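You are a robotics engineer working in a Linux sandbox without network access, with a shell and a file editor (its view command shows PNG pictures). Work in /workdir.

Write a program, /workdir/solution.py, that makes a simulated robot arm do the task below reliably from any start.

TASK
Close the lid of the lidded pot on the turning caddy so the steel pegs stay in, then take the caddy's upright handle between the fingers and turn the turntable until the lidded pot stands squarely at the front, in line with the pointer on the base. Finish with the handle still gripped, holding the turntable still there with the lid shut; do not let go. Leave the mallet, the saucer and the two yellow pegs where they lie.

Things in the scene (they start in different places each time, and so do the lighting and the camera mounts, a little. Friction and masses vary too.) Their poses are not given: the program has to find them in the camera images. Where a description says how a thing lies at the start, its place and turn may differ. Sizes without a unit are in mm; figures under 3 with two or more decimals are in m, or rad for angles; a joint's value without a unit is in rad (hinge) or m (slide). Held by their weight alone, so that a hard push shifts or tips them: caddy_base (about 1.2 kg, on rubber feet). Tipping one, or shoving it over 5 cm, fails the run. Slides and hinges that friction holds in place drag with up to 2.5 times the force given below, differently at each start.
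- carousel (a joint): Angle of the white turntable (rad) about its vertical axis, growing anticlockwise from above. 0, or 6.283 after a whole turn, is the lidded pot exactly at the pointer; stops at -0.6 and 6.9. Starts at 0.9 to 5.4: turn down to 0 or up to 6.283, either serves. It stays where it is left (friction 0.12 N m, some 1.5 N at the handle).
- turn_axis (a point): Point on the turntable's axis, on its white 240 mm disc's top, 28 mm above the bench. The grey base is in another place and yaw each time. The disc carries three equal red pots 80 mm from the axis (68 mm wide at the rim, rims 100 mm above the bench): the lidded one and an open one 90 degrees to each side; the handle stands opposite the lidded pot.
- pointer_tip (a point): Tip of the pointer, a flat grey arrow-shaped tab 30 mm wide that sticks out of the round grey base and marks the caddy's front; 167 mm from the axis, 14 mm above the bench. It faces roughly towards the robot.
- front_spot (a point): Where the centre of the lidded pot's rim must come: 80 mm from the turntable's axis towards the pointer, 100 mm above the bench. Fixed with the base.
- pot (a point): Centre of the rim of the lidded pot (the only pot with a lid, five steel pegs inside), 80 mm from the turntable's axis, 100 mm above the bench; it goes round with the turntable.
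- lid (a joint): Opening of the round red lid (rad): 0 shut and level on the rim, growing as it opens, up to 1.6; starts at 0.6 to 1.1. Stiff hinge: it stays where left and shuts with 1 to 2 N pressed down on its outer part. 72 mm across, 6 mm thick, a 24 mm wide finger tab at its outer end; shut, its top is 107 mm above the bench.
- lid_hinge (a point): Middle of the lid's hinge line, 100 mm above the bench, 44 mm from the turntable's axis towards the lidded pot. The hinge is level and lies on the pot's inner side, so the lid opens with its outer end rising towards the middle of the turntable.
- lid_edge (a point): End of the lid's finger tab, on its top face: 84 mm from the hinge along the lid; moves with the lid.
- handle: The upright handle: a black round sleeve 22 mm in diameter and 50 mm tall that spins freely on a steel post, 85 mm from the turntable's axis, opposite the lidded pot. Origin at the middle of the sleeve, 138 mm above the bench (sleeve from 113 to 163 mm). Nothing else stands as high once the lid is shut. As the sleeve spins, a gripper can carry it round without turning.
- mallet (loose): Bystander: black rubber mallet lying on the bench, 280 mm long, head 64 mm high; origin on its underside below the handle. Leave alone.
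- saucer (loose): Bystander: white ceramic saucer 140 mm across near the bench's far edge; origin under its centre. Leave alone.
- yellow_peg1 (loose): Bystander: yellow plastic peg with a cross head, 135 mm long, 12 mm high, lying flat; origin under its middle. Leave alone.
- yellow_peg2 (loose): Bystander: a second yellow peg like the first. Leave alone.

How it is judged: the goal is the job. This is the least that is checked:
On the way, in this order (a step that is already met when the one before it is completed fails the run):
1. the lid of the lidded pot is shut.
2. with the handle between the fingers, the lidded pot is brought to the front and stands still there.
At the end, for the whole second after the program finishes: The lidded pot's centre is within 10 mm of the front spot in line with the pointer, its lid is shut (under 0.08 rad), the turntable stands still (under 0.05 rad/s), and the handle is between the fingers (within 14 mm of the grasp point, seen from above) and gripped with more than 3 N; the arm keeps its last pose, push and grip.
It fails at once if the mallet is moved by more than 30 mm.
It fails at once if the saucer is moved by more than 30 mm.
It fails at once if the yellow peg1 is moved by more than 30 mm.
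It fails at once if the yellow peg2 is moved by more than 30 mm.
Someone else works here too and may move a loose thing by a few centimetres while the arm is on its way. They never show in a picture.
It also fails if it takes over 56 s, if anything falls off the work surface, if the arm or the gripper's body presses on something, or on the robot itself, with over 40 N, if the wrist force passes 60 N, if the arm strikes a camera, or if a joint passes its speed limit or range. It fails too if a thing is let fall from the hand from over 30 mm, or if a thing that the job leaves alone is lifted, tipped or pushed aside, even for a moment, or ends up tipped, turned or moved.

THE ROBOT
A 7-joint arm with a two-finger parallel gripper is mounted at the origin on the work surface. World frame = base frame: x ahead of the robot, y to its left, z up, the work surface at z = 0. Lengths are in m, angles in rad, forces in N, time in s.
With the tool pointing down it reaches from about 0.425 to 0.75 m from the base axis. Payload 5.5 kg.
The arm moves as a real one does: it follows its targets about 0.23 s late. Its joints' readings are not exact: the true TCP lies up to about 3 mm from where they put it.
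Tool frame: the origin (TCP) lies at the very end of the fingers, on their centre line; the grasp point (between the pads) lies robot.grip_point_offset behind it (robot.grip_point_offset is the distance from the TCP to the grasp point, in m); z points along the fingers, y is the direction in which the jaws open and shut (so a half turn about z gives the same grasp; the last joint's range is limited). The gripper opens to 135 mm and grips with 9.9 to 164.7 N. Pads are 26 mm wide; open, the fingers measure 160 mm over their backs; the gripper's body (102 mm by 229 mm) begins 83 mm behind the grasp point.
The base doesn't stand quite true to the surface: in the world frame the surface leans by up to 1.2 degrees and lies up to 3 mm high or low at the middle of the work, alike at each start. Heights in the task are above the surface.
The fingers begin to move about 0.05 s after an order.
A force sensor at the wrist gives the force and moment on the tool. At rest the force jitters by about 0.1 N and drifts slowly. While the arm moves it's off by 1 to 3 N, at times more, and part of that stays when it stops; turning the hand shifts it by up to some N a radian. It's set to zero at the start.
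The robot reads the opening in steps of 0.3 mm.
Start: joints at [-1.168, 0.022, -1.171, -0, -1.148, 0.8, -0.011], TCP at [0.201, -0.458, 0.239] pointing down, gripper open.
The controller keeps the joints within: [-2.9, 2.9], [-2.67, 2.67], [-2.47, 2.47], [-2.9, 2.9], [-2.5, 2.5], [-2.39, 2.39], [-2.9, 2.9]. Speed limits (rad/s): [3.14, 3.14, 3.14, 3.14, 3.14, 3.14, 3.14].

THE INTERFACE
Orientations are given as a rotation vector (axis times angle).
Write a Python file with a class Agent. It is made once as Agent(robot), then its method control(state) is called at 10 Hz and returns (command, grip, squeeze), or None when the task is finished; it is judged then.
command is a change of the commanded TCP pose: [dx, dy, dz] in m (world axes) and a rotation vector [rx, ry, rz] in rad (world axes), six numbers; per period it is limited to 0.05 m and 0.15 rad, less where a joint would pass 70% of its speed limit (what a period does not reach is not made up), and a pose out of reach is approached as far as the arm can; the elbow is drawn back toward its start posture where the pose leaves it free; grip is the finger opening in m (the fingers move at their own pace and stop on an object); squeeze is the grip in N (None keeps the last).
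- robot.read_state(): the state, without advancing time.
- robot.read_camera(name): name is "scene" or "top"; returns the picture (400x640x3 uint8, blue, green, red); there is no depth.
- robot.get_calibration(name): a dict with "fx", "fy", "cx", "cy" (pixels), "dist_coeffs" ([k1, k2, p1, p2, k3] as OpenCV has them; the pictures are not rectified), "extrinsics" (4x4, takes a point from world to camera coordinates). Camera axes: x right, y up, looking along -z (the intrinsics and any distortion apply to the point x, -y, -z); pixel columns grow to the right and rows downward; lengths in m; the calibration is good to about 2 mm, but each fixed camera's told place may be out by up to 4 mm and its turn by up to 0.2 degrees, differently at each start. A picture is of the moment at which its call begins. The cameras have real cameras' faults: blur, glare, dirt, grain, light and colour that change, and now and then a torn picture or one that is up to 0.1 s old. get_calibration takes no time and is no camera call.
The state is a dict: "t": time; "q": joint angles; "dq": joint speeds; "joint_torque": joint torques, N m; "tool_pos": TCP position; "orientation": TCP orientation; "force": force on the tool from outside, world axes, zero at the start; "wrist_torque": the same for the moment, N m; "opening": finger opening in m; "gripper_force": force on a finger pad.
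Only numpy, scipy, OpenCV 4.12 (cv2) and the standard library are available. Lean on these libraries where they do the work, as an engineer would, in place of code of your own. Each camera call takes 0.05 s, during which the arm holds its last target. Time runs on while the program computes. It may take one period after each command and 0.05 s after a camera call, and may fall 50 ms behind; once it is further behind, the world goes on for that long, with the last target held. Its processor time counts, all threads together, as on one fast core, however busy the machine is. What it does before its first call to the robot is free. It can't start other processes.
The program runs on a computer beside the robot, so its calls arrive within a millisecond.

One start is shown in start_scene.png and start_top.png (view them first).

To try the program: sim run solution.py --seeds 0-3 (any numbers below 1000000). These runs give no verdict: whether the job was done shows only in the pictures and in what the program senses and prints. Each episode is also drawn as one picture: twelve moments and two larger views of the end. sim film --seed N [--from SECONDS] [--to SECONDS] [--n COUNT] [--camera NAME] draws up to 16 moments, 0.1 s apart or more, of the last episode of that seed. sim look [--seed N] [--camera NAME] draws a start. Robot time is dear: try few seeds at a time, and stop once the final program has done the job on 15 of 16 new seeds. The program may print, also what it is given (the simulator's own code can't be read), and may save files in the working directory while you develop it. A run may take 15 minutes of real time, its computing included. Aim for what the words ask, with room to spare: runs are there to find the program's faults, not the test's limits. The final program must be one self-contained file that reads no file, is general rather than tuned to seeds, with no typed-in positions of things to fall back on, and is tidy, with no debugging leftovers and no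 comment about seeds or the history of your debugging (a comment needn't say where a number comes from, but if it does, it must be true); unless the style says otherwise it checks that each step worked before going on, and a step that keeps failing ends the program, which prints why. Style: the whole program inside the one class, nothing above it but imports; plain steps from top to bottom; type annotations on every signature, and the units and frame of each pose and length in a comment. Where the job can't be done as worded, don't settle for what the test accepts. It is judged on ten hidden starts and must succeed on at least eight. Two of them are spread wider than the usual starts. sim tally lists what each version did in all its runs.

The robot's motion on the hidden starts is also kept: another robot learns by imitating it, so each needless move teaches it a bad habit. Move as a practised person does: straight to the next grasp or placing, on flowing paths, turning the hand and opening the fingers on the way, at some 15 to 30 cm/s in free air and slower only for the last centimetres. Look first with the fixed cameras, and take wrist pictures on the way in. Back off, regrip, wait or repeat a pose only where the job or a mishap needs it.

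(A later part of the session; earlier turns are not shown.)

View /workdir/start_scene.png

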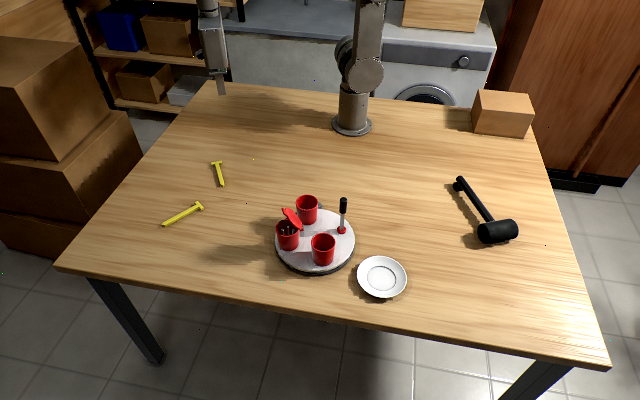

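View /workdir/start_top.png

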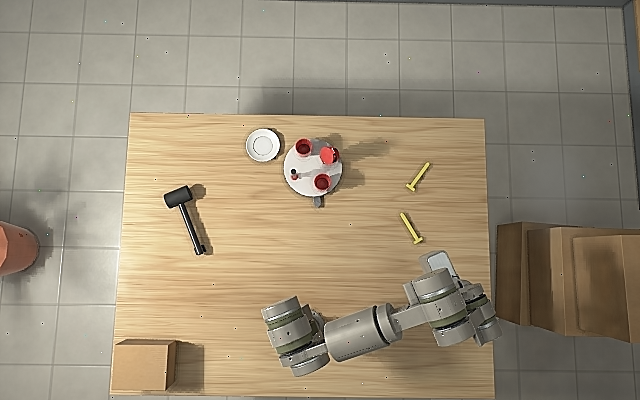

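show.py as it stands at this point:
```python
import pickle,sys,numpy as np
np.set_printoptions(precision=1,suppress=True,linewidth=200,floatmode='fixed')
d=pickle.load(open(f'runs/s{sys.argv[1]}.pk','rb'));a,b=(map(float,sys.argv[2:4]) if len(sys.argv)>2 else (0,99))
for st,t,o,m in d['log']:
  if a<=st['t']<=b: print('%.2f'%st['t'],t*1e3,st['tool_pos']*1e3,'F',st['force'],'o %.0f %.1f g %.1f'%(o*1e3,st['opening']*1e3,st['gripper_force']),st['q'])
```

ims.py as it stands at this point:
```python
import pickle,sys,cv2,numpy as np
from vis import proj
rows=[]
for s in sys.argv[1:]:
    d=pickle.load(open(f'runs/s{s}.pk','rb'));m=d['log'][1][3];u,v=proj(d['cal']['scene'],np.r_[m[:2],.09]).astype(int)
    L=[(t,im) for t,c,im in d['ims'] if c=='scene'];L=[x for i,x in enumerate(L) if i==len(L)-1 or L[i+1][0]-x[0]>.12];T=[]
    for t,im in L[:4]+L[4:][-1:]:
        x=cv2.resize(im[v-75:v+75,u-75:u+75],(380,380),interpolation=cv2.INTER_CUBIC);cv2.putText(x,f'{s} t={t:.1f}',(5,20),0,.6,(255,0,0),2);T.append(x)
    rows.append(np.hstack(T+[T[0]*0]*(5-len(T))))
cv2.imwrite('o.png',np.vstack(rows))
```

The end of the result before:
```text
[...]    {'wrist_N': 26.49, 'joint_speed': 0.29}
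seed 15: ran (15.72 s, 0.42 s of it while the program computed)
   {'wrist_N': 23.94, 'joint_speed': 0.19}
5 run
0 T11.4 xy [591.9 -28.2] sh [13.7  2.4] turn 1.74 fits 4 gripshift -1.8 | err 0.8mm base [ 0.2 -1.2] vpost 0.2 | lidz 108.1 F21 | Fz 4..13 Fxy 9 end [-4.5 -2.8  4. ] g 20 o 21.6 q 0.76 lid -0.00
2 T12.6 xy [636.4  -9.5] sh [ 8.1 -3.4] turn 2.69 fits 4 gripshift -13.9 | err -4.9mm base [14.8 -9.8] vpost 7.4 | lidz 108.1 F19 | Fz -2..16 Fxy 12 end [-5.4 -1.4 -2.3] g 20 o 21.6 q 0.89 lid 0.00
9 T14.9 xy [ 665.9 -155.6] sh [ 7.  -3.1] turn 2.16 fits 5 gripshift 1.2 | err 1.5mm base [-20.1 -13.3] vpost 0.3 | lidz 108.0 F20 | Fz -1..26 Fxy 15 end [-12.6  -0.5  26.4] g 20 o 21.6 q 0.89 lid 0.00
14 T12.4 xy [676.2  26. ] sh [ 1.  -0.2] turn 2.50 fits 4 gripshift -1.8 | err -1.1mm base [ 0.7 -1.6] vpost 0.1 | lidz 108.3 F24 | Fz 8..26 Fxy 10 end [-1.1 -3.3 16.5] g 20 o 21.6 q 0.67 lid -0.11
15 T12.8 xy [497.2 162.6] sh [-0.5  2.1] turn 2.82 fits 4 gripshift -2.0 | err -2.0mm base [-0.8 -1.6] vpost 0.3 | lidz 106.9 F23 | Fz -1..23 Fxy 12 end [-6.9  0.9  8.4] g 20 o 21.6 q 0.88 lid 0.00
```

```bash
cd /workdir; python3 show.py 2 2.9 4.8 | cut -c1-88;echo; python3 show.py 9 2.7 4.5 | cut -c1-88; echo; python3 show.py 2 7.4 99 | cut -c1-88; echo; python3 show.py 9 11 99 | cut -c1-88; sim film --seed 9 --from 2.8 --to 4.3 --n 16 --camera scene
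```

```text
2.94 [619.1 -51.8 217.8] [ 554.3 -116.6  222.5] F [-0.3  1.0 -0.1] o 0 0.3 g 0.0 [-0.2  
3.04 [637.0 -34.4 216.9] [574.2 -97.5 221.7] F [ 0.6 -0.1  0.6] o 0 0.3 g 0.0 [-0.2  0.2
3.14 [651.4 -20.5 216.1] [594.1 -78.3 221.0] F [-0.3 -0.2  0.5] o 0 0.3 g 0.0 [-0.2  0.3
3.24 [662.0 -10.2 212.8] [613.3 -59.8 220.2] F [ 0.3 -0.3 -0.5] o 0 0.3 g 0.0 [-0.1  0.3
3.34 [669.1  -3.7 206.3] [630.7 -42.8 219.3] F [1.3 0.5 1.2] o 0 0.3 g 0.0 [-0.1  0.4 -0
3.44 [673.3   0.1 196.6] [645.1 -28.5 217.5] F [0.1 1.5 1.1] o 0 0.3 g 0.0 [-0.1  0.4 -0
3.54 [675.4   1.5 182.7] [656.3 -17.4 213.8] F [1.4 1.6 0.7] o 0 0.3 g 0.0 [-0.0  0.5 -0
3.64 [678.5   3.0 169.4] [664.5  -9.5 207.3] F [0.0 0.1 1.3] o 0 0.3 g 0.0 [-0.0  0.5 -0
3.74 [683.4   5.2 160.7] [668.5  -3.7 198.4] F [ 0.1  0.5 -0.6] o 0 0.3 g 0.0 [-0.0  0.5
3.84 [690.1   8.0 156.7] [673.3  -0.7 189.0] F [-0.6  0.7  1.5] o 0 0.3 g 0.0 [-0.0  0.5
3.94 [697.3  11.2 152.8] [678.5   1.7 176.8] F [ 0.6  1.1 -0.1] o 0 0.3 g 0.0 [-0.0  0.5
4.04 [704.0  14.1 147.7] [683.2   4.3 166.7] F [1.1 0.1 0.1] o 0 0.3 g 0.0 [-0.0  0.5 -0
4.14 [709.8  16.6 141.6] [687.6   7.1 156.5] F [-1.4  0.6 -1.1] o 0 0.3 g 0.0 [-0.0  0.5
4.24 [714.4  18.6 135.1] [696.8  10.1 151.3] F [-0.2  0.3 -0.2] o 0 0.3 g 0.0 [-0.0  0.6
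4.34 [717.7  20.1 129.3] [703.9  12.9 147.2] F [-0.2 -0.1  2.3] o 0 0.3 g 0.9 [-0.0  0.6
4.44 [720.2  21.2 124.4] [709.6  15.4 142.4] F [ 0.4 -0.0  2.6] o 0 0.3 g 0.9 [ 0.0  0.6
4.54 [722.0  22.0 120.5] [714.0  17.5 136.7] F [0.1 0.0 2.5] o 0 0.3 g 0.9 [ 0.0  0.6 -0
4.64 [723.3  22.6 117.5] [717.2  19.2 131.2] F [ 1.0 -0.1  2.7] o 0 0.3 g 0.8 [ 0.0  0.6
4.74 [724.1  23.0 115.8] [719.2  20.4 126.3] F [ 1.3 -0.2  2.3] o 0 0.3 g 0.8 [ 0.0  0.6

2.73 [ 643.0 -159.3  215.5] [ 569.1 -212.6  222.1] F [-0.0 -0.0  0.2] o 0 0.3 g 0.0 [-0.
2.83 [ 660.0 -147.8  214.6] [ 592.4 -197.1  221.1] F [-0.6 -0.6  0.4] o 0 0.3 g 0.0 [-0.
2.92 [ 672.7 -139.1  212.3] [ 615.0 -182.0  220.1] F [0.8 0.3 0.2] o 0 0.3 g 0.0 [-0.3  
3.02 [ 681.1 -133.2  206.5] [ 635.5 -168.1  219.1] F [-0.2 -0.0  0.4] o 0 0.3 g 0.0 [-0.
3.12 [ 686.1 -129.3  197.3] [ 652.7 -156.2  217.5] F [0.0 0.2 0.5] o 0 0.3 g 0.0 [-0.3  
3.23 [ 688.2 -127.1  183.4] [ 666.0 -146.8  214.4] F [ 0.1 -0.4  0.4] o 0 0.3 g 0.0 [-0.
3.33 [ 689.9 -124.4  169.2] [ 675.7 -139.5  208.2] F [-0.2 -0.6  1.5] o 0 0.3 g 0.0 [-0.
3.42 [ 692.7 -119.9  159.7] [ 680.8 -133.2  199.4] F [-0.1 -0.0 -1.4] o 0 0.3 g 0.0 [-0.
3.52 [ 696.5 -113.9  155.3] [ 685.2 -129.2  189.7] F [-1.0 -1.4  0.3] o 0 0.3 g 0.0 [-0.
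3.62 [ 700.8 -107.0  151.5] [ 689.3 -125.5  176.6] F [-0.8 -0.5 -0.4] o 0 0.3 g 0.0 [-0.
3.73 [ 704.8 -100.6  146.6] [ 692.4 -120.7  166.4] F [-1.7 -1.7  1.0] o 0 0.3 g 0.7 [-0.
3.83 [708.3 -95.1 140.5] [ 696.2 -114.9  159.6] F [-1.0 -0.7  1.4] o 0 0.3 g 0.7 [-0.2  
3.92 [711.0 -90.7 134.0] [ 700.1 -108.6  153.8] F [-1.3 -1.7  0.8] o 0 0.3 g 0.6 [-0.2  
4.03 [713.0 -87.4 128.0] [ 703.8 -102.5  147.9] F [-1.5 -1.7  0.3] o 0 0.3 g 0.6 [-0.2  
4.12 [714.5 -85.0 123.0] [707.2 -97.1 141.8] F [-1.3 -2.0  0.5] o 0 0.3 g 0.6 [-0.2  0.6
4.22 [715.6 -83.3 119.1] [710.1 -92.5 135.7] F [-0.8 -1.6  0.5] o 0 0.3 g 0.5 [-0.1  0.6
4.33 [716.4 -82.0 116.0] [712.3 -89.0 130.0] F [-1.4 -1.3  0.7] o 0 0.3 g 0.5 [-0.1  0.6
4.42 [716.9 -81.3 114.2] [714.0 -86.3 125.1] F [-1.1 -1.2  0.3] o 0 0.3 g 0.5 [-0.1  0.6

7.44 [561.5 -46.2 125.5] [567.2 -42.8 126.1] F [-0.7 -0.1  0.2] o 50 61.2 g 0.0 [-0.1  0
7.54 [561.5 -46.2 125.5] [564.0 -44.8 126.0] F [-0.5  0.5  0.0] o 42 54.4 g 0.0 [-0.1  0
7.64 [561.5 -46.2 125.5] [562.6 -45.9 126.0] F [-0.1  0.4  0.1] o 35 46.7 g 0.0 [-0.1  0
7.74 [561.5 -46.2 125.5] [562.2 -46.5 126.0] F [ 1.2 -2.0 -1.0] o 29 39.0 g 1.1 [-0.1  0
7.84 [561.5 -46.2 125.5] [562.3 -46.8 126.0] F [ 0.1  0.4 -0.2] o 23 32.2 g 0.0 [-0.1  0
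7.94 [561.5 -46.2 125.5] [561.9 -46.8 126.0] F [-0.0  0.7 -0.1] o 0 26.1 g 0.0 [-0.1  0.
8.04 [561.5 -46.2 125.5] [561.7 -46.6 126.0] F [-0.2  2.7  0.3] o 0 21.6 g 20.0 [-0.1  0
8.14 [561.5 -46.2 125.2] [561.7 -46.5 126.0] F [ 0.1 -0.2  0.6] o 0 21.6 g 20.0 [-0.1  0
8.24 [561.7 -47.6 125.1] [561.6 -46.5 126.0] F [ 1.9 -0.4  0.3] o 0 21.6 g 20.0 [-0.1  0
8.55 [562.1 -49.2 124.9] [561.7 -46.5 126.0] F [-0.1 -0.6  3.4] o 0 21.6 g 20.0 [-0.1  0
8.65 [563.4 -52.7 124.7] [561.7 -46.8 126.0] F [1.8 2.8 2.4] o 0 21.6 g 20.0 [-0.1  0.2 
8.75 [565.5 -57.4 124.4] [561.9 -47.7 126.0] F [3.2 3.3 0.7] o 0 21.6 g 20.0 [-0.1  0.2 
8.85 [568.9 -63.3 124.1] [562.1 -49.7 126.0] F [ 5.5  4.3 -1.3] o 0 21.6 g 20.0 [-0.1  0
8.95 [573.6 -70.1 123.9] [561.9 -52.6 125.9] F [5.4 5.1 3.3] o 0 21.6 g 20.0 [-0.1  0.2 
9.05 [578.0 -77.8 123.9] [563.5 -56.7 125.7] F [-6.4  0.4 12.6] o 0 21.6 g 20.0 [-0.1  0
9.15 [583.0 -85.1 124.0] [565.9 -62.5 125.6] F [-8.7 -1.7 14.7] o 0 21.6 g 20.0 [-0.1  0
9.25 [588.5 -91.9 124.1] [569.3 -69.2 125.6] F [-10.3  -2.4  15.5] o 0 21.6 g 20.0 [-0.1
9.35 [594.8 -98.0 124.2] [573.7 -76.4 125.5] F [-9.2 -3.3 14.5] o 0 21.6 g 20.0 [-0.2  0
9.45 [ 602.0 -103.3  124.2] [579.2 -83.5 125.5] F [-6.9 -2.7 10.8] o 0 21.6 g 20.0 [-0.2
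9.55 [ 610.1 -107.4  124.2] [585.5 -90.2 125.5] F [-3.5 -0.7  6.6] o 0 21.6 g 20.0 [-0.2
9.65 [ 618.8 -110.3  124.0] [592.5 -96.1 125.4] F [-0.7  1.4  4.6] o 0 21.6 g 20.0 [-0.2
9.75 [ 627.9 -112.1  123.9] [ 599.9 -101.1  125.4] F [-0.7  2.7  3.3] o 0 21.6 g 20.0 [-
9.85 [ 637.0 -113.0  123.9] [ 608.3 -105.5  125.4] F [-1.9  1.7  5.4] o 0 21.6 g 20.0 [-
9.95 [ 646.1 -113.1  123.9] [ 617.3 -108.9  125.3] F [-2.4 -0.3  7.2] o 0 21.6 g 20.0 [-
10.05 [ 655.1 -112.3  123.9] [ 626.3 -111.3  125.3] F [-2.4 -0.9  8.6] o 0 21.6 g 20.0 [
10.15 [ 664.2 -109.3  123.9] [ 635.2 -112.9  125.3] F [-1.2  9.0  7.4] o 0 21.6 g 20.0 [
10.25 [ 673.2 -105.1  124.0] [ 643.5 -113.6  125.3] F [-2.1 11.2  9.6] o 0 21.6 g 20.0 [
10.35 [ 681.7 -100.0  124.2] [ 652.1 -113.1  125.3] F [-3.5 11.3  9.6] o 0 21.6 g 20.0 [
10.45 [689.7 -94.6 124.3] [ 661.2 -111.3  125.4] F [-3.6  5.4  9.0] o 0 21.6 g 20.0 [-0.
10.55 [697.1 -89.0 124.3] [ 670.7 -108.6  125.5] F [-1.8  0.1  6.9] o 0 21.6 g 20.0 [-0.
10.65 [703.9 -83.1 124.3] [ 679.8 -104.8  125.6] F [-0.1 -2.8  5.4] o 0 21.6 g 20.0 [-0.
10.75 [710.0 -76.5 124.4] [ 688.2 -100.1  125.7] F [ 0.5 -3.4  5.3] o 0 21.6 g 20.0 [-0.
10.85 [715.3 -69.4 124.4] [695.9 -94.8 125.8] F [ 0.2 -3.8  6.0] o 0 21.6 g 20.0 [-0.2  
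10.95 [719.8 -61.7 124.5] [702.7 -88.8 125.9] F [ 0.3 -3.0  6.5] o 0 21.6 g 20.0 [-0.1  
11.05 [723.3 -53.4 124.6] [708.8 -82.3 125.9] F [-0.4 -1.7  7.7] o 0 21.6 g 20.0 [-0.1  
11.15 [725.7 -45.5 124.7] [714.1 -75.1 126.0] F [-0.9 -1.3  7.4] o 0 21.6 g 20.0 [-0.1  
11.25 [727.1 -38.8 124.8] [718.7 -67.5 126.1] F [-1.4 -1.4  7.7] o 0 21.6 g 20.0 [-0.1  
11.35 [727.8 -33.6 124.8] [722.3 -59.6 126.2] F [-1.5 -1.4  7.7] o 0 21.6 g 20.0 [-0.1  
11.45 [728.1 -29.9 124.9] [725.0 -52.0 126.3] F [-1.0 -0.9  8.6] o 0 21.6 g 20.0 [-0.1  
11.55 [728.2 -28.1 124.9] [726.6 -45.4 126.4] F [-1.2 -0.9  8.7] o 0 21.6 g 20.0 [-0.1  
11.65 [728.3 -26.8 124.9] [727.6 -40.0 126.5] F [-1.7 -1.0  8.5] o 0 21.6 g 20.0 [-0.1  
11.75 [728.3 -26.8 124.9] [728.1 -36.1 126.5] F [-1.7 -0.6  8.8] o 0 21.6 g 20.0 [-0.1  
11.85 [728.3 -26.8 124.9] [728.3 -33.5 126.5] F [-2.0 -1.2  9.1] o 0 21.6 g 20.0 [-0.1  
11.95 [728.3 -26.8 124.9] [728.4 -32.1 126.6] F [-2.4 -1.0  8.7] o 0 21.6 g 20.0 [-0.1  
12.05 [728.3 -26.8 124.9] [728.4 -31.4 126.6] F [-2.4 -1.2  7.0] o 0 21.6 g 20.0 [-0.1  
12.15 [728.3 -26.8 124.9] [728.4 -31.2 126.6] F [-2.6 -1.0  5.6] o 0 21.6 g 20.0 [-0.1  
12.25 [728.3 -26.8 124.9] [728.4 -31.0 126.7] F [-2.5 -1.6  3.9] o 0 21.6 g 20.0 [-0.1  
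12.56 [728.3 -26.8 124.9] [728.5 -28.4 126.6] F [-3.9 -1.3 10.2] o 0 21.6 g 20.0 [-0.1  
12.66 [728.3 -26.8 124.9] [728.5 -28.4 126.6] F [-4.0 -1.3  9.8] o 0 21.6 g 20.0 [-0.1  
12.76 [728.3 -26.8 124.9] [728.5 -28.3 126.6] F [-4.1 -1.4  8.9] o 0 21.6 g 20.0 [-0.1  
12.86 [728.3 -26.8 124.9] [728.5 -28.3 126.6] F [-4.1 -1.4  7.7] o 0 21.6 g 20.0 [-0.1  
12.96 [728.3 -26.8 124.9] [728.5 -28.3 126.6] F [-4.0 -1.3  6.8] o 0 21.6 g 20.0 [-0.1  
13.06 [728.3 -26.8 124.9] [728.5 -28.3 126.7] F [-4.2 -1.3  5.8] o 0 21.6 g 20.0 [-0.1  
13.16 [728.3 -26.8 124.9] [728.5 -28.3 126.7] F [-4.5 -1.2  4.7] o 0 21.6 g 20.0 [-0.1  
13.26 [728.3 -26.8 124.9] [728.5 -28.2 126.7] F [-4.7 -1.1  3.4] o 0 21.6 g 20.0 [-0.1  
13.36 [728.3 -26.8 124.9] [728.5 -27.4 126.7] F [-5.1 -1.1  1.2] o 0 21.6 g 20.0 [-0.1  
13.46 [728.3 -26.8 124.9] [728.5 -27.0 126.8] F [-5.2 -1.4  0.6] o 0 21.6 g 20.0 [-0.1  
13.56 [728.3 -26.8 124.9] [728.5 -26.9 126.8] F [-5.3 -1.4 -0.1] o 0 21.6 g 20.0 [-0.1  
13.66 [728.3 -26.8 124.9] [728.5 -26.9 126.8] F [-5.3 -1.2 -0.8] o 0 21.6 g 20.0 [-0.1  
13.76 [728.3 -26.8 124.9] [728.5 -26.9 126.8] F [-5.4 -1.4 -1.6] o 0 21.6 g 20.0 [-0.1  
13.86 [728.3 -26.8 124.9] [728.5 -26.9 126.8] F [-5.4 -1.4 -2.3] o 0 21.6 g 20.0 [-0.1  

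11.08 [ 607.8 -245.1  122.5] [ 607.9 -245.3  123.1] F [ 2.1 -1.2 -0.6] o 0 21.6 g 20.0 [
11.18 [ 607.8 -245.1  122.3] [ 607.9 -245.3  123.1] F [-0.9 -0.5  1.0] o 0 21.6 g 20.0 [
11.28 [ 608.9 -245.6  122.0] [ 607.9 -245.3  123.1] F [-0.8 -0.4  0.9] o 0 21.6 g 20.0 [
11.60 [ 610.5 -246.4  121.8] [ 607.9 -245.3  123.1] F [-1.0 -0.4  0.9] o 0 21.6 g 20.0 [
11.70 [ 613.9 -247.9  121.6] [ 607.9 -245.3  123.1] F [-0.8 -0.5  0.9] o 0 21.6 g 20.0 [
11.80 [ 618.8 -249.9  121.4] [ 607.9 -245.3  123.1] F [-0.9 -0.4  0.6] o 0 21.6 g 20.0 [
11.90 [ 625.2 -251.9  121.3] [ 609.7 -246.3  123.1] F [-2.7  1.0  3.8] o 0 21.6 g 20.0 [
12.00 [ 632.9 -253.7  121.2] [ 614.2 -248.4  123.0] F [-2.3  0.2  5.4] o 0 21.6 g 20.0 [
12.10 [ 641.7 -254.3  121.2] [ 619.2 -250.5  123.0] F [-2.0  3.8  6.6] o 0 21.6 g 20.0 [
12.20 [ 650.7 -253.0  121.2] [ 624.9 -252.8  122.9] F [ 0.6 11.8  8.0] o 0 21.6 g 20.0 [
12.30 [ 659.8 -250.8  121.3] [ 631.2 -255.4  122.9] F [-0.8 11.4  8.3] o 0 21.6 g 20.0 [
12.40 [ 668.7 -248.1  121.4] [ 639.1 -256.7  122.9] F [-2.2  8.3  9.2] o 0 21.6 g 20.0 [
12.50 [ 677.3 -245.3  121.5] [ 647.9 -256.9  123.0] F [-2.9  1.1  7.6] o 0 21.6 g 20.0 [
12.60 [ 685.5 -242.1  121.5] [ 657.2 -256.2  123.1] F [-2.4 -3.2  6.0] o 0 21.6 g 20.0 [
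12.70 [ 693.4 -238.2  121.5] [ 666.2 -254.7  123.1] F [-1.7 -5.1  5.6] o 0 21.6 g 20.0 [
12.80 [ 700.9 -233.5  121.6] [ 674.9 -252.3  123.2] F [-2.0 -4.9  5.4] o 0 21.6 g 20.0 [
12.90 [ 707.7 -227.9  121.6] [ 683.1 -249.0  123.3] F [-2.0 -3.9  6.6] o 0 21.6 g 20.0 [
13.00 [ 713.9 -221.5  121.7] [ 690.9 -245.0  123.3] F [-1.9 -2.3  7.4] o 0 21.6 g 20.0 [
13.10 [ 719.3 -214.2  121.8] [ 698.2 -240.2  123.4] F [-3.3 -1.1  7.9] o 0 21.6 g 20.0 [
13.20 [ 723.9 -206.3  122.0] [ 705.0 -234.6  123.5] F [-4.0 -1.9  8.9] o 0 21.6 g 20.0 [
13.30 [ 727.6 -198.0  122.1] [ 711.2 -228.3  123.6] F [-3.4 -1.7  9.0] o 0 21.6 g 20.0 [
13.40 [ 730.4 -189.3  122.2] [ 716.8 -221.2  123.7] F [-3.7 -1.9  8.3] o 0 21.6 g 20.0 [
13.50 [ 732.2 -181.2  122.3] [ 721.6 -213.6  123.8] F [-3.3 -1.8  7.8] o 0 21.6 g 20.0 [
13.60 [ 733.1 -174.5  122.4] [ 725.7 -205.6  123.9] F [-2.6 -1.7  8.1] o 0 21.6 g 20.0 [
13.70 [ 733.4 -169.2  122.5] [ 728.7 -197.3  124.0] F [-2.6 -1.8  7.9] o 0 21.6 g 20.0 [
13.80 [ 733.3 -165.5  122.5] [ 730.8 -189.5  124.1] F [-4.0 -1.6  8.7] o 0 21.6 g 20.0 [
13.90 [ 733.2 -163.5  122.5] [ 732.1 -182.9  124.1] F [-8.9 -1.8 12.3] o 0 21.6 g 20.0 [
14.00 [ 733.1 -162.4  122.6] [ 732.9 -177.7  124.1] F [-14.4  -0.8  16.0] o 0 21.6 g 20.
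14.10 [ 733.1 -162.4  122.6] [ 733.2 -174.7  123.9] F [-14.7  -2.0  24.7] o 0 21.6 g 20.
14.20 [ 733.1 -162.4  122.6] [ 733.1 -172.3  124.0] F [-12.4  -2.7  23.9] o 0 21.6 g 20.
14.30 [ 733.1 -162.4  122.6] [ 732.9 -170.8  124.0] F [-10.7  -2.7  23.1] o 0 21.6 g 20.
14.40 [ 733.1 -162.4  122.6] [ 732.8 -170.1  124.1] F [-8.5 -3.1 22.9] o 0 21.6 g 20.0 [
14.50 [ 733.1 -162.4  122.6] [ 732.8 -169.8  124.1] F [-6.8 -3.3 22.5] o 0 21.6 g 20.0 [
14.60 [ 733.1 -162.4  122.6] [ 732.7 -169.6  124.1] F [-5.6 -3.1 22.6] o 0 21.6 g 20.0 [
14.92 [ 733.1 -162.4  122.6] [ 732.8 -169.5  124.1] F [-6.7 -2.7 23.2] o 0 21.6 g 20.0 [
15.02 [ 733.1 -162.4  122.6] [ 732.8 -169.5  124.1] F [-7.0 -2.5 23.5] o 0 21.6 g 20.0 [
15.12 [ 733.1 -162.4  122.6] [ 732.8 -169.5  124.1] F [-7.7 -2.4 23.7] o 0 21.6 g 20.0 [
15.22 [ 733.1 -162.4  122.6] [ 732.8 -169.5  124.0] F [-8.1 -2.3 24.1] o 0 21.6 g 20.0 [
15.32 [ 733.1 -162.4  122.6] [ 732.8 -169.5  124.0] F [-8.8 -2.2 24.4] o 0 21.6 g 20.0 [
15.42 [ 733.1 -162.4  122.6] [ 732.9 -169.5  124.0] F [-9.4 -1.9 24.7] o 0 21.6 g 20.0 [
15.52 [ 733.1 -162.4  122.6] [ 732.9 -169.5  124.0] F [-10.0  -1.6  25.0] o 0 21.6 g 20.
15.62 [ 733.1 -162.4  122.6] [ 732.9 -169.5  124.0] F [-10.3  -1.5  25.2] o 0 21.6 g 20.
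15.72 [ 733.1 -162.4  122.6] [ 732.9 -169.5  124.0] F [-10.8  -1.3  25.6] o 0 21.6 g 20.
15.82 [ 733.1 -162.4  122.6] [ 733.0 -169.6  124.0] F [-11.0  -1.0  25.7] o 0 21.6 g 20.
15.92 [ 733.1 -162.4  122.6] [ 733.0 -169.6  124.0] F [-11.3  -0.9  25.9] o 0 21.6 g 20.
16.02 [ 733.1 -162.4  122.6] [ 733.0 -169.6  124.0] F [-11.8  -0.5  26.2] o 0 21.6 g 20.
16.12 [ 733.1 -162.4  122.6] [ 733.0 -169.6  124.0] F [-12.2  -0.5  26.3] o 0 21.6 g 20.
16.22 [ 733.1 -162.4  122.6] [ 733.0 -169.6  124.0] F [-12.6  -0.5  26.4] o 0 21.6 g 20.
picture: /workdir/pics/part_1_9.png
```

View /workdir/pics/part_1_9.png

```bash
cd /workdir; python3 ims.py 2 9 14 15; python3 show.py 9 4.5 9 | cut -c1-88; python3 - <<'E'
import pickle,numpy as np
from scipy.spatial.transform import Rotation as R
np.set_printoptions(precision=1,suppress=True,linewidth=220,floatmode='fixed')
for s,a in((9,13.4),(2,11.5),(14,11.5)):
  d=pickle.load(open(f'runs/s{s}.pk','rb'));print(s)
  for st,t,o,m in d['log'][::2]:
    M=R.from_rotvec(st['orientation']).as_matrix()
    if st['t']>a or 7.7<st['t']<7.9: print('%.1f'%st['t'],(t-st['tool_pos'])*1e3,M[:2,2]*1e3,'%.4f'%np.arctan2(M[1,0],M[0,0]),st['q']*1e3,st['joint_torque'])
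E
```

View /workdir/o.png

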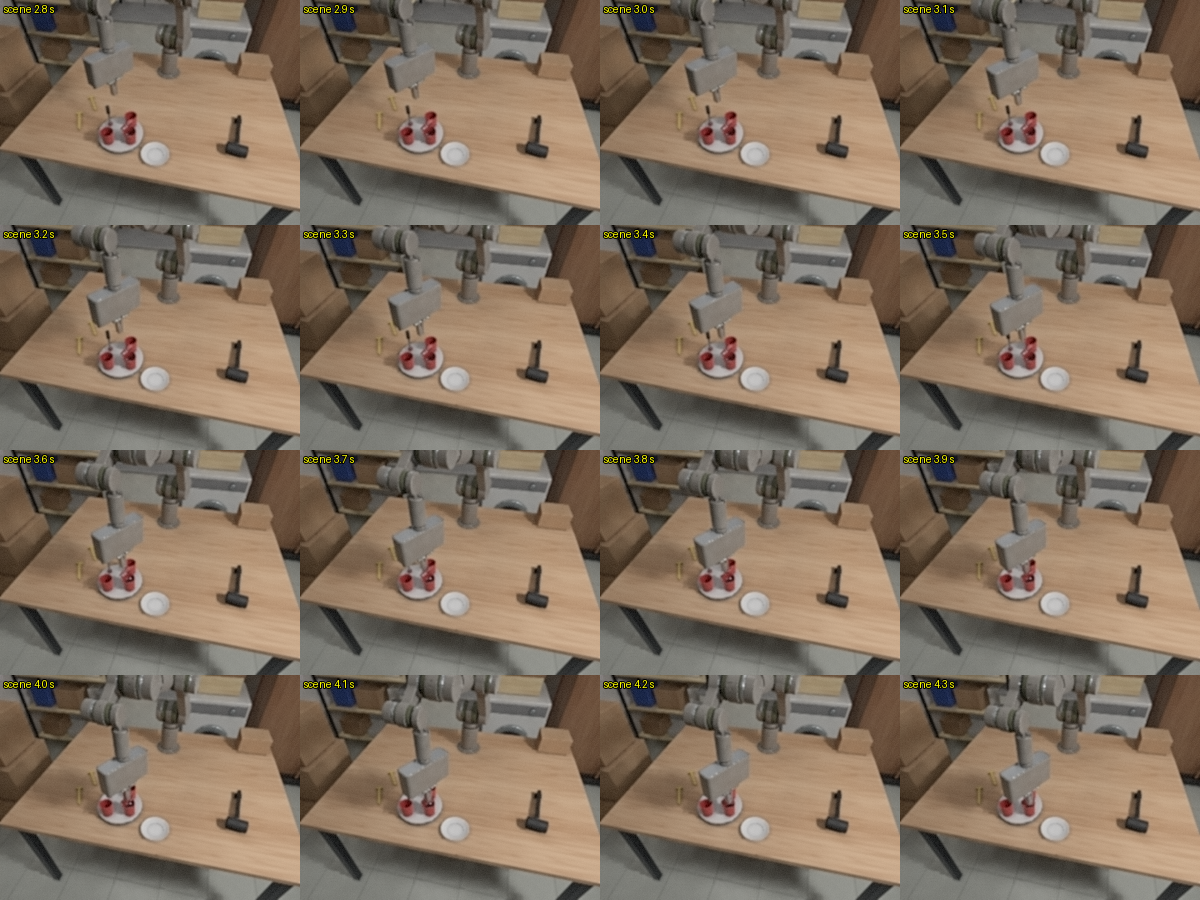

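```text
4.53 [716.9 -81.3 113.0] [715.3 -84.3 121.0] F [-1.3 -1.5  0.8] o 0 0.3 g 0.5 [-0.1  0.6
4.62 [716.9 -81.3 111.8] [716.2 -82.9 117.9] F [-1.1 -1.4  0.6] o 0 0.3 g 0.5 [-0.1  0.6
4.72 [716.9 -81.3 110.6] [716.7 -82.1 115.8] F [-0.8 -1.8  0.8] o 0 0.3 g 0.5 [-0.1  0.6
4.83 [716.9 -81.3 109.4] [716.9 -81.7 114.2] F [-1.0 -1.7  0.8] o 0 0.3 g 0.5 [-0.1  0.6
4.92 [716.9 -81.3 108.2] [717.0 -81.6 112.8] F [-1.3 -1.1  1.0] o 0 0.3 g 0.5 [-0.1  0.6
5.03 [716.9 -81.3 107.0] [717.1 -81.5 111.5] F [-0.7 -0.8  1.1] o 0 0.3 g 0.5 [-0.1  0.6
5.12 [716.9 -81.3 105.8] [717.2 -81.4 110.3] F [-0.7  0.1  1.1] o 0 0.3 g 0.6 [-0.1  0.6
5.22 [716.9 -81.3 104.6] [717.2 -81.3 109.1] F [-0.2  0.9  1.1] o 0 0.3 g 0.6 [-0.1  0.6
5.33 [716.9 -81.3 103.4] [717.3 -81.3 107.9] F [-0.1  0.7  1.4] o 0 0.3 g 0.8 [-0.1  0.6
5.42 [716.9 -81.3 109.4] [717.5 -81.3 107.3] F [-1.2  1.1 13.2] o 0 0.3 g 6.7 [-0.1  0.6
5.53 [716.7 -81.7 111.8] [717.8 -81.4 107.0] F [-3.0 -0.6 20.0] o 0 0.3 g 10.0 [-0.1  0.
5.62 [715.3 -83.8 118.7] [717.8 -81.4 107.0] F [-3.0 -0.8 20.0] o 0 0.3 g 9.9 [-0.1  0.6
5.72 [711.6 -89.7 127.5] [717.8 -81.4 107.0] F [-3.2 -0.8 19.1] o 65 0.3 g 9.8 [-0.1  0.
5.83 [705.3 -99.8 133.8] [718.6 -81.4 108.1] F [-0.3  0.2 -0.6] o 65 4.8 g 0.0 [-0.1  0.
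5.92 [ 695.9 -114.8  137.1] [716.8 -82.2 111.4] F [ 0.7  0.4 -0.3] o 65 22.2 g 0.0 [-0.1
6.03 [ 685.1 -132.1  136.9] [711.7 -88.1 118.0] F [ 0.8  0.8 -0.7] o 65 42.2 g 0.0 [-0.1
6.12 [ 674.6 -148.8  134.7] [707.0 -99.4 129.0] F [ 1.6 -0.3  0.9] o 65 60.2 g 0.0 [-0.2
6.22 [ 664.6 -164.8  132.3] [ 696.8 -113.9  136.5] F [-1.1  0.4  1.5] o 65 64.4 g 0.0 [-
6.33 [ 655.3 -179.7  130.1] [ 686.3 -130.2  137.1] F [-0.8 -0.0  0.4] o 65 65.0 g 0.0 [-
6.42 [ 646.8 -193.2  128.1] [ 676.6 -146.7  135.6] F [-0.8 -0.1  0.2] o 65 65.0 g 0.0 [-
6.53 [ 639.4 -205.1  126.4] [ 666.7 -162.6  133.4] F [ 0.4  0.0 -0.6] o 65 65.0 g 0.0 [-
6.62 [ 633.2 -215.0  124.9] [ 657.5 -177.4  131.3] F [-1.1  0.0 -0.6] o 65 65.0 g 0.0 [-
6.72 [ 628.1 -223.1  123.8] [ 649.1 -190.8  129.3] F [-0.5 -1.3  0.2] o 65 65.0 g 0.0 [-
6.83 [ 624.4 -229.0  122.9] [ 641.6 -202.7  127.5] F [-0.1 -0.6  0.1] o 65 65.0 g 0.0 [-
6.92 [ 623.1 -231.1  122.7] [ 635.2 -212.8  126.0] F [-0.7 -1.0  0.4] o 65 65.0 g 0.0 [-
7.03 [ 623.1 -231.1  122.7] [ 630.0 -221.0  124.8] F [-0.8 -1.2 -0.6] o 58 65.0 g 0.0 [-
7.12 [ 623.1 -231.1  122.7] [ 626.4 -226.6  124.0] F [-0.8 -1.4 -0.5] o 50 61.2 g 0.0 [-
7.22 [ 623.1 -231.1  122.7] [ 624.6 -229.5  123.6] F [-0.5 -0.8 -0.3] o 42 54.4 g 0.0 [-
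7.33 [ 623.1 -231.1  122.7] [ 623.9 -230.5  123.4] F [-0.6 -0.7  0.1] o 35 46.7 g 0.0 [-
7.42 [ 623.1 -231.1  122.7] [ 623.7 -230.5  123.3] F [-0.7 -0.6 -0.1] o 29 39.0 g 0.0 [-
7.53 [ 623.1 -231.1  122.7] [ 623.6 -230.8  123.2] F [-0.4 -0.6 -0.2] o 23 32.2 g 0.2 [-
7.62 [ 623.1 -231.1  122.7] [ 623.3 -230.3  123.1] F [0.8 6.6 1.1] o 0 26.1 g 3.4 [-0.4 
7.72 [ 623.1 -231.1  122.7] [ 623.4 -230.1  123.1] F [2.4 8.9 1.3] o 0 19.0 g 4.6 [-0.4 
7.83 [ 623.5 -229.9  123.1] [ 623.5 -229.9  123.1] F [2.6 7.4 0.4] o 65 3.9 g 4.1 [-0.4 
7.92 [ 624.2 -230.3  123.2] [ 624.2 -230.3  123.2] F [2.4 3.2 0.8] o 65 5.8 g 2.2 [-0.4 
8.03 [ 623.7 -230.2  123.1] [ 623.7 -230.2  123.1] F [-1.0 -0.6 -0.2] o 65 23.2 g 0.0 [-
8.12 [ 623.7 -230.2  125.3] [ 623.6 -230.1  123.0] F [-0.6 -0.9 -0.2] o 65 43.1 g 0.0 [-
8.22 [ 623.7 -230.2  132.1] [ 623.6 -230.1  123.0] F [-0.6 -0.8 -0.2] o 65 60.9 g 0.0 [-
8.32 [ 623.7 -230.2  143.5] [ 623.6 -230.1  123.0] F [-0.9 -0.8 -0.2] o 65 64.4 g 0.0 [-
8.43 [ 623.7 -230.2  159.4] [ 624.9 -230.6  125.7] F [ 0.0 -0.9 -1.6] o 65 65.0 g 0.0 [-
8.53 [ 623.7 -230.2  178.7] [ 624.9 -230.6  133.3] F [-1.3 -1.0 -0.4] o 65 65.0 g 0.0 [-
8.62 [ 623.7 -230.2  194.6] [ 624.7 -230.6  145.3] F [-0.8 -0.5 -1.1] o 65 65.0 g 0.0 [-
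8.72 [ 623.7 -230.2  205.9] [ 625.0 -230.8  161.6] F [-1.0 -0.4  0.0] o 65 65.0 g 0.0 [-
8.82 [ 623.7 -230.2  212.7] [ 625.4 -231.0  179.7] F [-0.8 -1.0  0.7] o 65 65.0 g 0.0 [-
8.93 [ 623.7 -230.2  215.0] [ 624.9 -230.9  194.7] F [-0.2 -0.0  0.4] o 65 65.0 g 0.0 [-
9
7.8 [0.0 0.0 0.0] [ 8.7 16.0] 1.0123 [-376.1  470.0 -934.0   18.3 -890.2  845.2 1756.3] [-13.7 -96.3  28.2   2.4  -1.8  -5.5  -1.0]
13.5 [10.5 32.5 -1.5] [12.6 12.5] 1.0086 [-306.0  756.6 -583.0   16.1 -727.8 1066.0 1830.7] [ 12.4 -37.0  54.9  -9.4  10.6   3.8   1.0]
13.7 [ 4.6 28.1 -1.6] [13.0 12.6] 1.0086 [-282.5  763.8 -574.2   16.1 -720.1 1074.6 1854.1] [ 11.8 -37.9  54.5  -9.6  10.3   3.9   1.0]
13.9 [ 1.1 19.3 -1.5] [11.7 13.1] 1.0087 [-262.9  763.8 -574.1   16.1 -719.3 1076.4 1873.7] [ 11.7 -69.2  34.0  -9.7  10.2   1.6   0.9]
14.1 [-0.0 12.3 -1.4] [ 9.6 12.1] 1.0079 [-251.0  762.8 -575.9   14.5 -719.4 1077.3 1885.9] [ 13.7 -93.4  18.9  -6.7   7.5  -1.7   0.9]
14.3 [ 0.2  8.4 -1.5] [ 8.5 12.3] 1.0078 [-246.0  759.5 -580.4   14.4 -719.3 1077.2 1891.1] [ 13.4 -93.3  18.3  -7.0   7.2  -3.0   0.9]
14.5 [ 0.4  7.4 -1.5] [ 8.3 12.4] 1.0078 [-244.7  758.2 -582.1   14.4 -719.2 1077.1 1892.3] [ 13.2 -93.3  17.4  -7.0   8.8  -2.7   0.9]
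14.9 [ 0.4  7.1 -1.5] [ 8.4 12.4] 1.0079 [-244.4  757.4 -583.3   14.4 -718.6 1077.1 1892.6] [ 13.0 -92.9  17.1  -7.0  10.3  -2.0   0.9]
15.1 [ 0.3  7.1 -1.5] [ 8.5 12.3] 1.0079 [-244.4  757.2 -583.8   14.4 -718.2 1077.1 1892.6] [ 13.0 -92.6  17.2  -7.0  10.7  -1.6   0.9]
15.3 [ 0.3  7.1 -1.5] [ 8.7 12.3] 1.0079 [-244.4  756.8 -584.4   14.4 -717.7 1077.1 1892.6] [ 13.0 -92.3  17.3  -7.0  11.3  -1.2   0.9]
15.5 [ 0.3  7.1 -1.5] [ 8.8 12.2] 1.0079 [-244.4  756.5 -585.0   14.4 -717.2 1077.2 1892.6] [ 13.0 -92.0  17.4  -7.0  11.8  -0.8   0.9]
15.7 [ 0.2  7.2 -1.4] [ 9.0 12.2] 1.0079 [-244.4  756.2 -585.5   14.4 -716.8 1077.2 1892.6] [ 13.0 -91.7  17.6  -7.0  12.2  -0.3   0.9]
15.9 [ 0.2  7.2 -1.4] [ 9.2 12.2] 1.0079 [-244.4  756.0 -586.0   14.4 -716.3 1077.2 1892.6] [ 13.0 -91.5  17.6  -7.0  12.5  -0.0   0.9]
16.1 [ 0.1  7.2 -1.4] [ 9.4 12.1] 1.0079 [-244.4  755.8 -586.4   14.4 -716.0 1077.3 1892.6] [ 13.0 -91.2  17.7  -7.0  12.8   0.3   0.9]
2
7.8 [-0.8  0.6 -0.6] [ 7.4 13.8] -2.7403 [ -106.8   176.6 -1252.6    14.7 -1031.3   675.1  -506.1] [-11.5 -82.9  25.9   7.0  -2.9  -4.4  -0.9]
11.7 [ 0.7 13.2 -1.5] [10.3 17.0] -2.7419 [ -75.1  669.2 -686.5   18.1 -784.0  992.8 -471.1] [ 10.8 -33.9  54.2  -0.0   9.8   4.2   0.9]
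11.8 [-0.0  6.7 -1.6] [ 9.8 17.1] -2.7419 [ -66.2  670.6 -685.0   18.1 -781.9  995.5 -462.3] [ 11.0 -33.7  54.2  -0.1  10.1   4.0   0.9]
12.1 [-0.1  4.7 -1.7] [ 9.5 17.1] -2.7420 [ -63.4  670.7 -685.0   18.1 -780.7  996.7 -459.3] [ 11.5 -34.9  52.8  -0.1  10.6   3.9   0.9]
12.2 [-0.1  4.3 -1.7] [ 9.3 17.1] -2.7422 [ -62.9  670.7 -685.0   18.1 -780.0  997.6 -458.6] [ 13.1 -35.1  51.0  -0.6  11.3   3.9   1.0]
12.7 [-0.2  1.6 -1.7] [ 8.5 17.2] -2.7405 [ -59.2  671.2 -685.0   18.1 -777.6 1000.3 -456.5] [ 11.9 -33.5  49.8  -2.9  10.9   3.4   0.9]
12.9 [-0.2  1.6 -1.7] [ 8.4 17.2] -2.7405 [ -59.1  671.2 -685.0   18.1 -777.1 1000.9 -456.5] [ 11.9 -35.0  48.3  -2.9  11.2   3.3   0.9]
13.1 [-0.2  1.6 -1.7] [ 8.3 17.2] -2.7405 [ -59.1  671.2 -685.0   18.1 -776.6 1001.4 -456.5] [ 11.9 -36.5  46.7  -2.9  11.5   3.2   0.9]
13.3 [-0.2  1.4 -1.8] [ 8.2 17.2] -2.7404 [ -58.9  671.2 -685.1   18.1 -776.0 1002.2 -456.4] [ 12.6 -35.6  44.2  -4.5  12.1   3.1   1.1]
13.5 [-0.2  0.3 -1.8] [ 7.9 17.3] -2.7399 [ -57.3  671.3 -685.1   18.1 -775.2 1003.2 -455.3] [ 11.7 -35.0  41.7  -5.9  12.7   2.8   0.9]
13.7 [-0.2  0.1 -1.9] [ 7.7 17.3] -2.7398 [ -57.1  671.3 -685.1   18.1 -774.8 1003.7 -455.3] [ 11.9 -36.0  40.6  -5.9  13.0   2.8   0.9]
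13.9 [-0.2  0.1 -1.9] [ 7.7 17.3] -2.7397 [ -57.1  671.3 -685.1   18.1 -774.4 1004.1 -455.3] [ 11.9 -37.0  39.5  -5.9  13.2   2.7   0.9]
14
7.8 [-0.3 -1.1 -0.7] [4.2 9.6] 1.4351 [-104.0  478.7 -916.8   10.2 -888.7  854.2 1604.3] [-11.6 -98.6  26.5   5.3  -1.2  -4.7  -0.9]
11.6 [-6.4  8.8 -1.4] [ 4.3 10.3] 1.4318 [  93.6  731.9 -610.7   10.1 -723.5 1070.2 1805.6] [ 12.4 -97.0  19.0  -1.1  -1.6  -5.4   0.9]
11.8 [-3.6  5.9 -1.4] [ 4.1 10.3] 1.4317 [  97.8  722.8 -622.1   10.1 -728.7 1062.9 1810.0] [ 12.9 -96.5  19.3  -1.2  -1.6  -5.4   0.9]
12.0 [-3.0  5.3 -1.4] [ 4.2 10.3] 1.4315 [  98.7  720.6 -624.9   10.1 -729.8 1061.1 1811.0] [ 13.4 -96.6  19.2  -1.2  -1.7  -5.4   0.9]
12.4 [-2.9  5.2 -1.4] [ 4.2 10.3] 1.4314 [  98.8  720.1 -625.6   10.1 -729.9 1060.8 1811.2] [ 13.4 -96.6  19.2  -1.2  -1.7  -5.4   0.9]
12.6 [-2.9  5.2 -1.4] [ 4.2 10.3] 1.4314 [  98.8  720.1 -625.6   10.1 -729.9 1060.7 1811.2] [ 13.4 -96.6  19.2  -1.2  -1.6  -5.3   0.9]
12.8 [-2.8  5.2 -1.4] [ 4.2 10.3] 1.4314 [  98.9  720.1 -625.7   10.1 -729.9 1060.7 1811.3] [ 13.3 -96.6  19.1  -1.2  -1.5  -5.3   0.9]
13.0 [-2.8  5.2 -1.4] [ 4.2 10.3] 1.4314 [  98.9  720.0 -625.7   10.1 -729.9 1060.7 1811.3] [ 13.3 -96.5  19.1  -1.2  -1.4  -5.3   0.9]
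13.2 [-2.8  5.2 -1.4] [ 4.2 10.3] 1.4314 [  98.9  720.0 -625.7   10.1 -729.9 1060.7 1811.3] [ 13.3 -96.5  19.1  -1.2  -1.2  -5.2   0.9]
13.4 [-2.8  5.2 -1.4] [ 4.2 10.3] 1.4315 [  98.9  720.0 -625.8   10.1 -729.9 1060.7 1811.3] [ 13.2 -96.5  19.0  -1.2  -1.2  -5.2   0.9]
13.6 [-2.8  5.2 -1.4] [ 4.2 10.3] 1.4315 [  98.9  720.0 -625.8   10.1 -729.9 1060.7 1811.3] [ 13.2 -96.5  19.0  -1.1  -1.0  -5.2   0.9]
```

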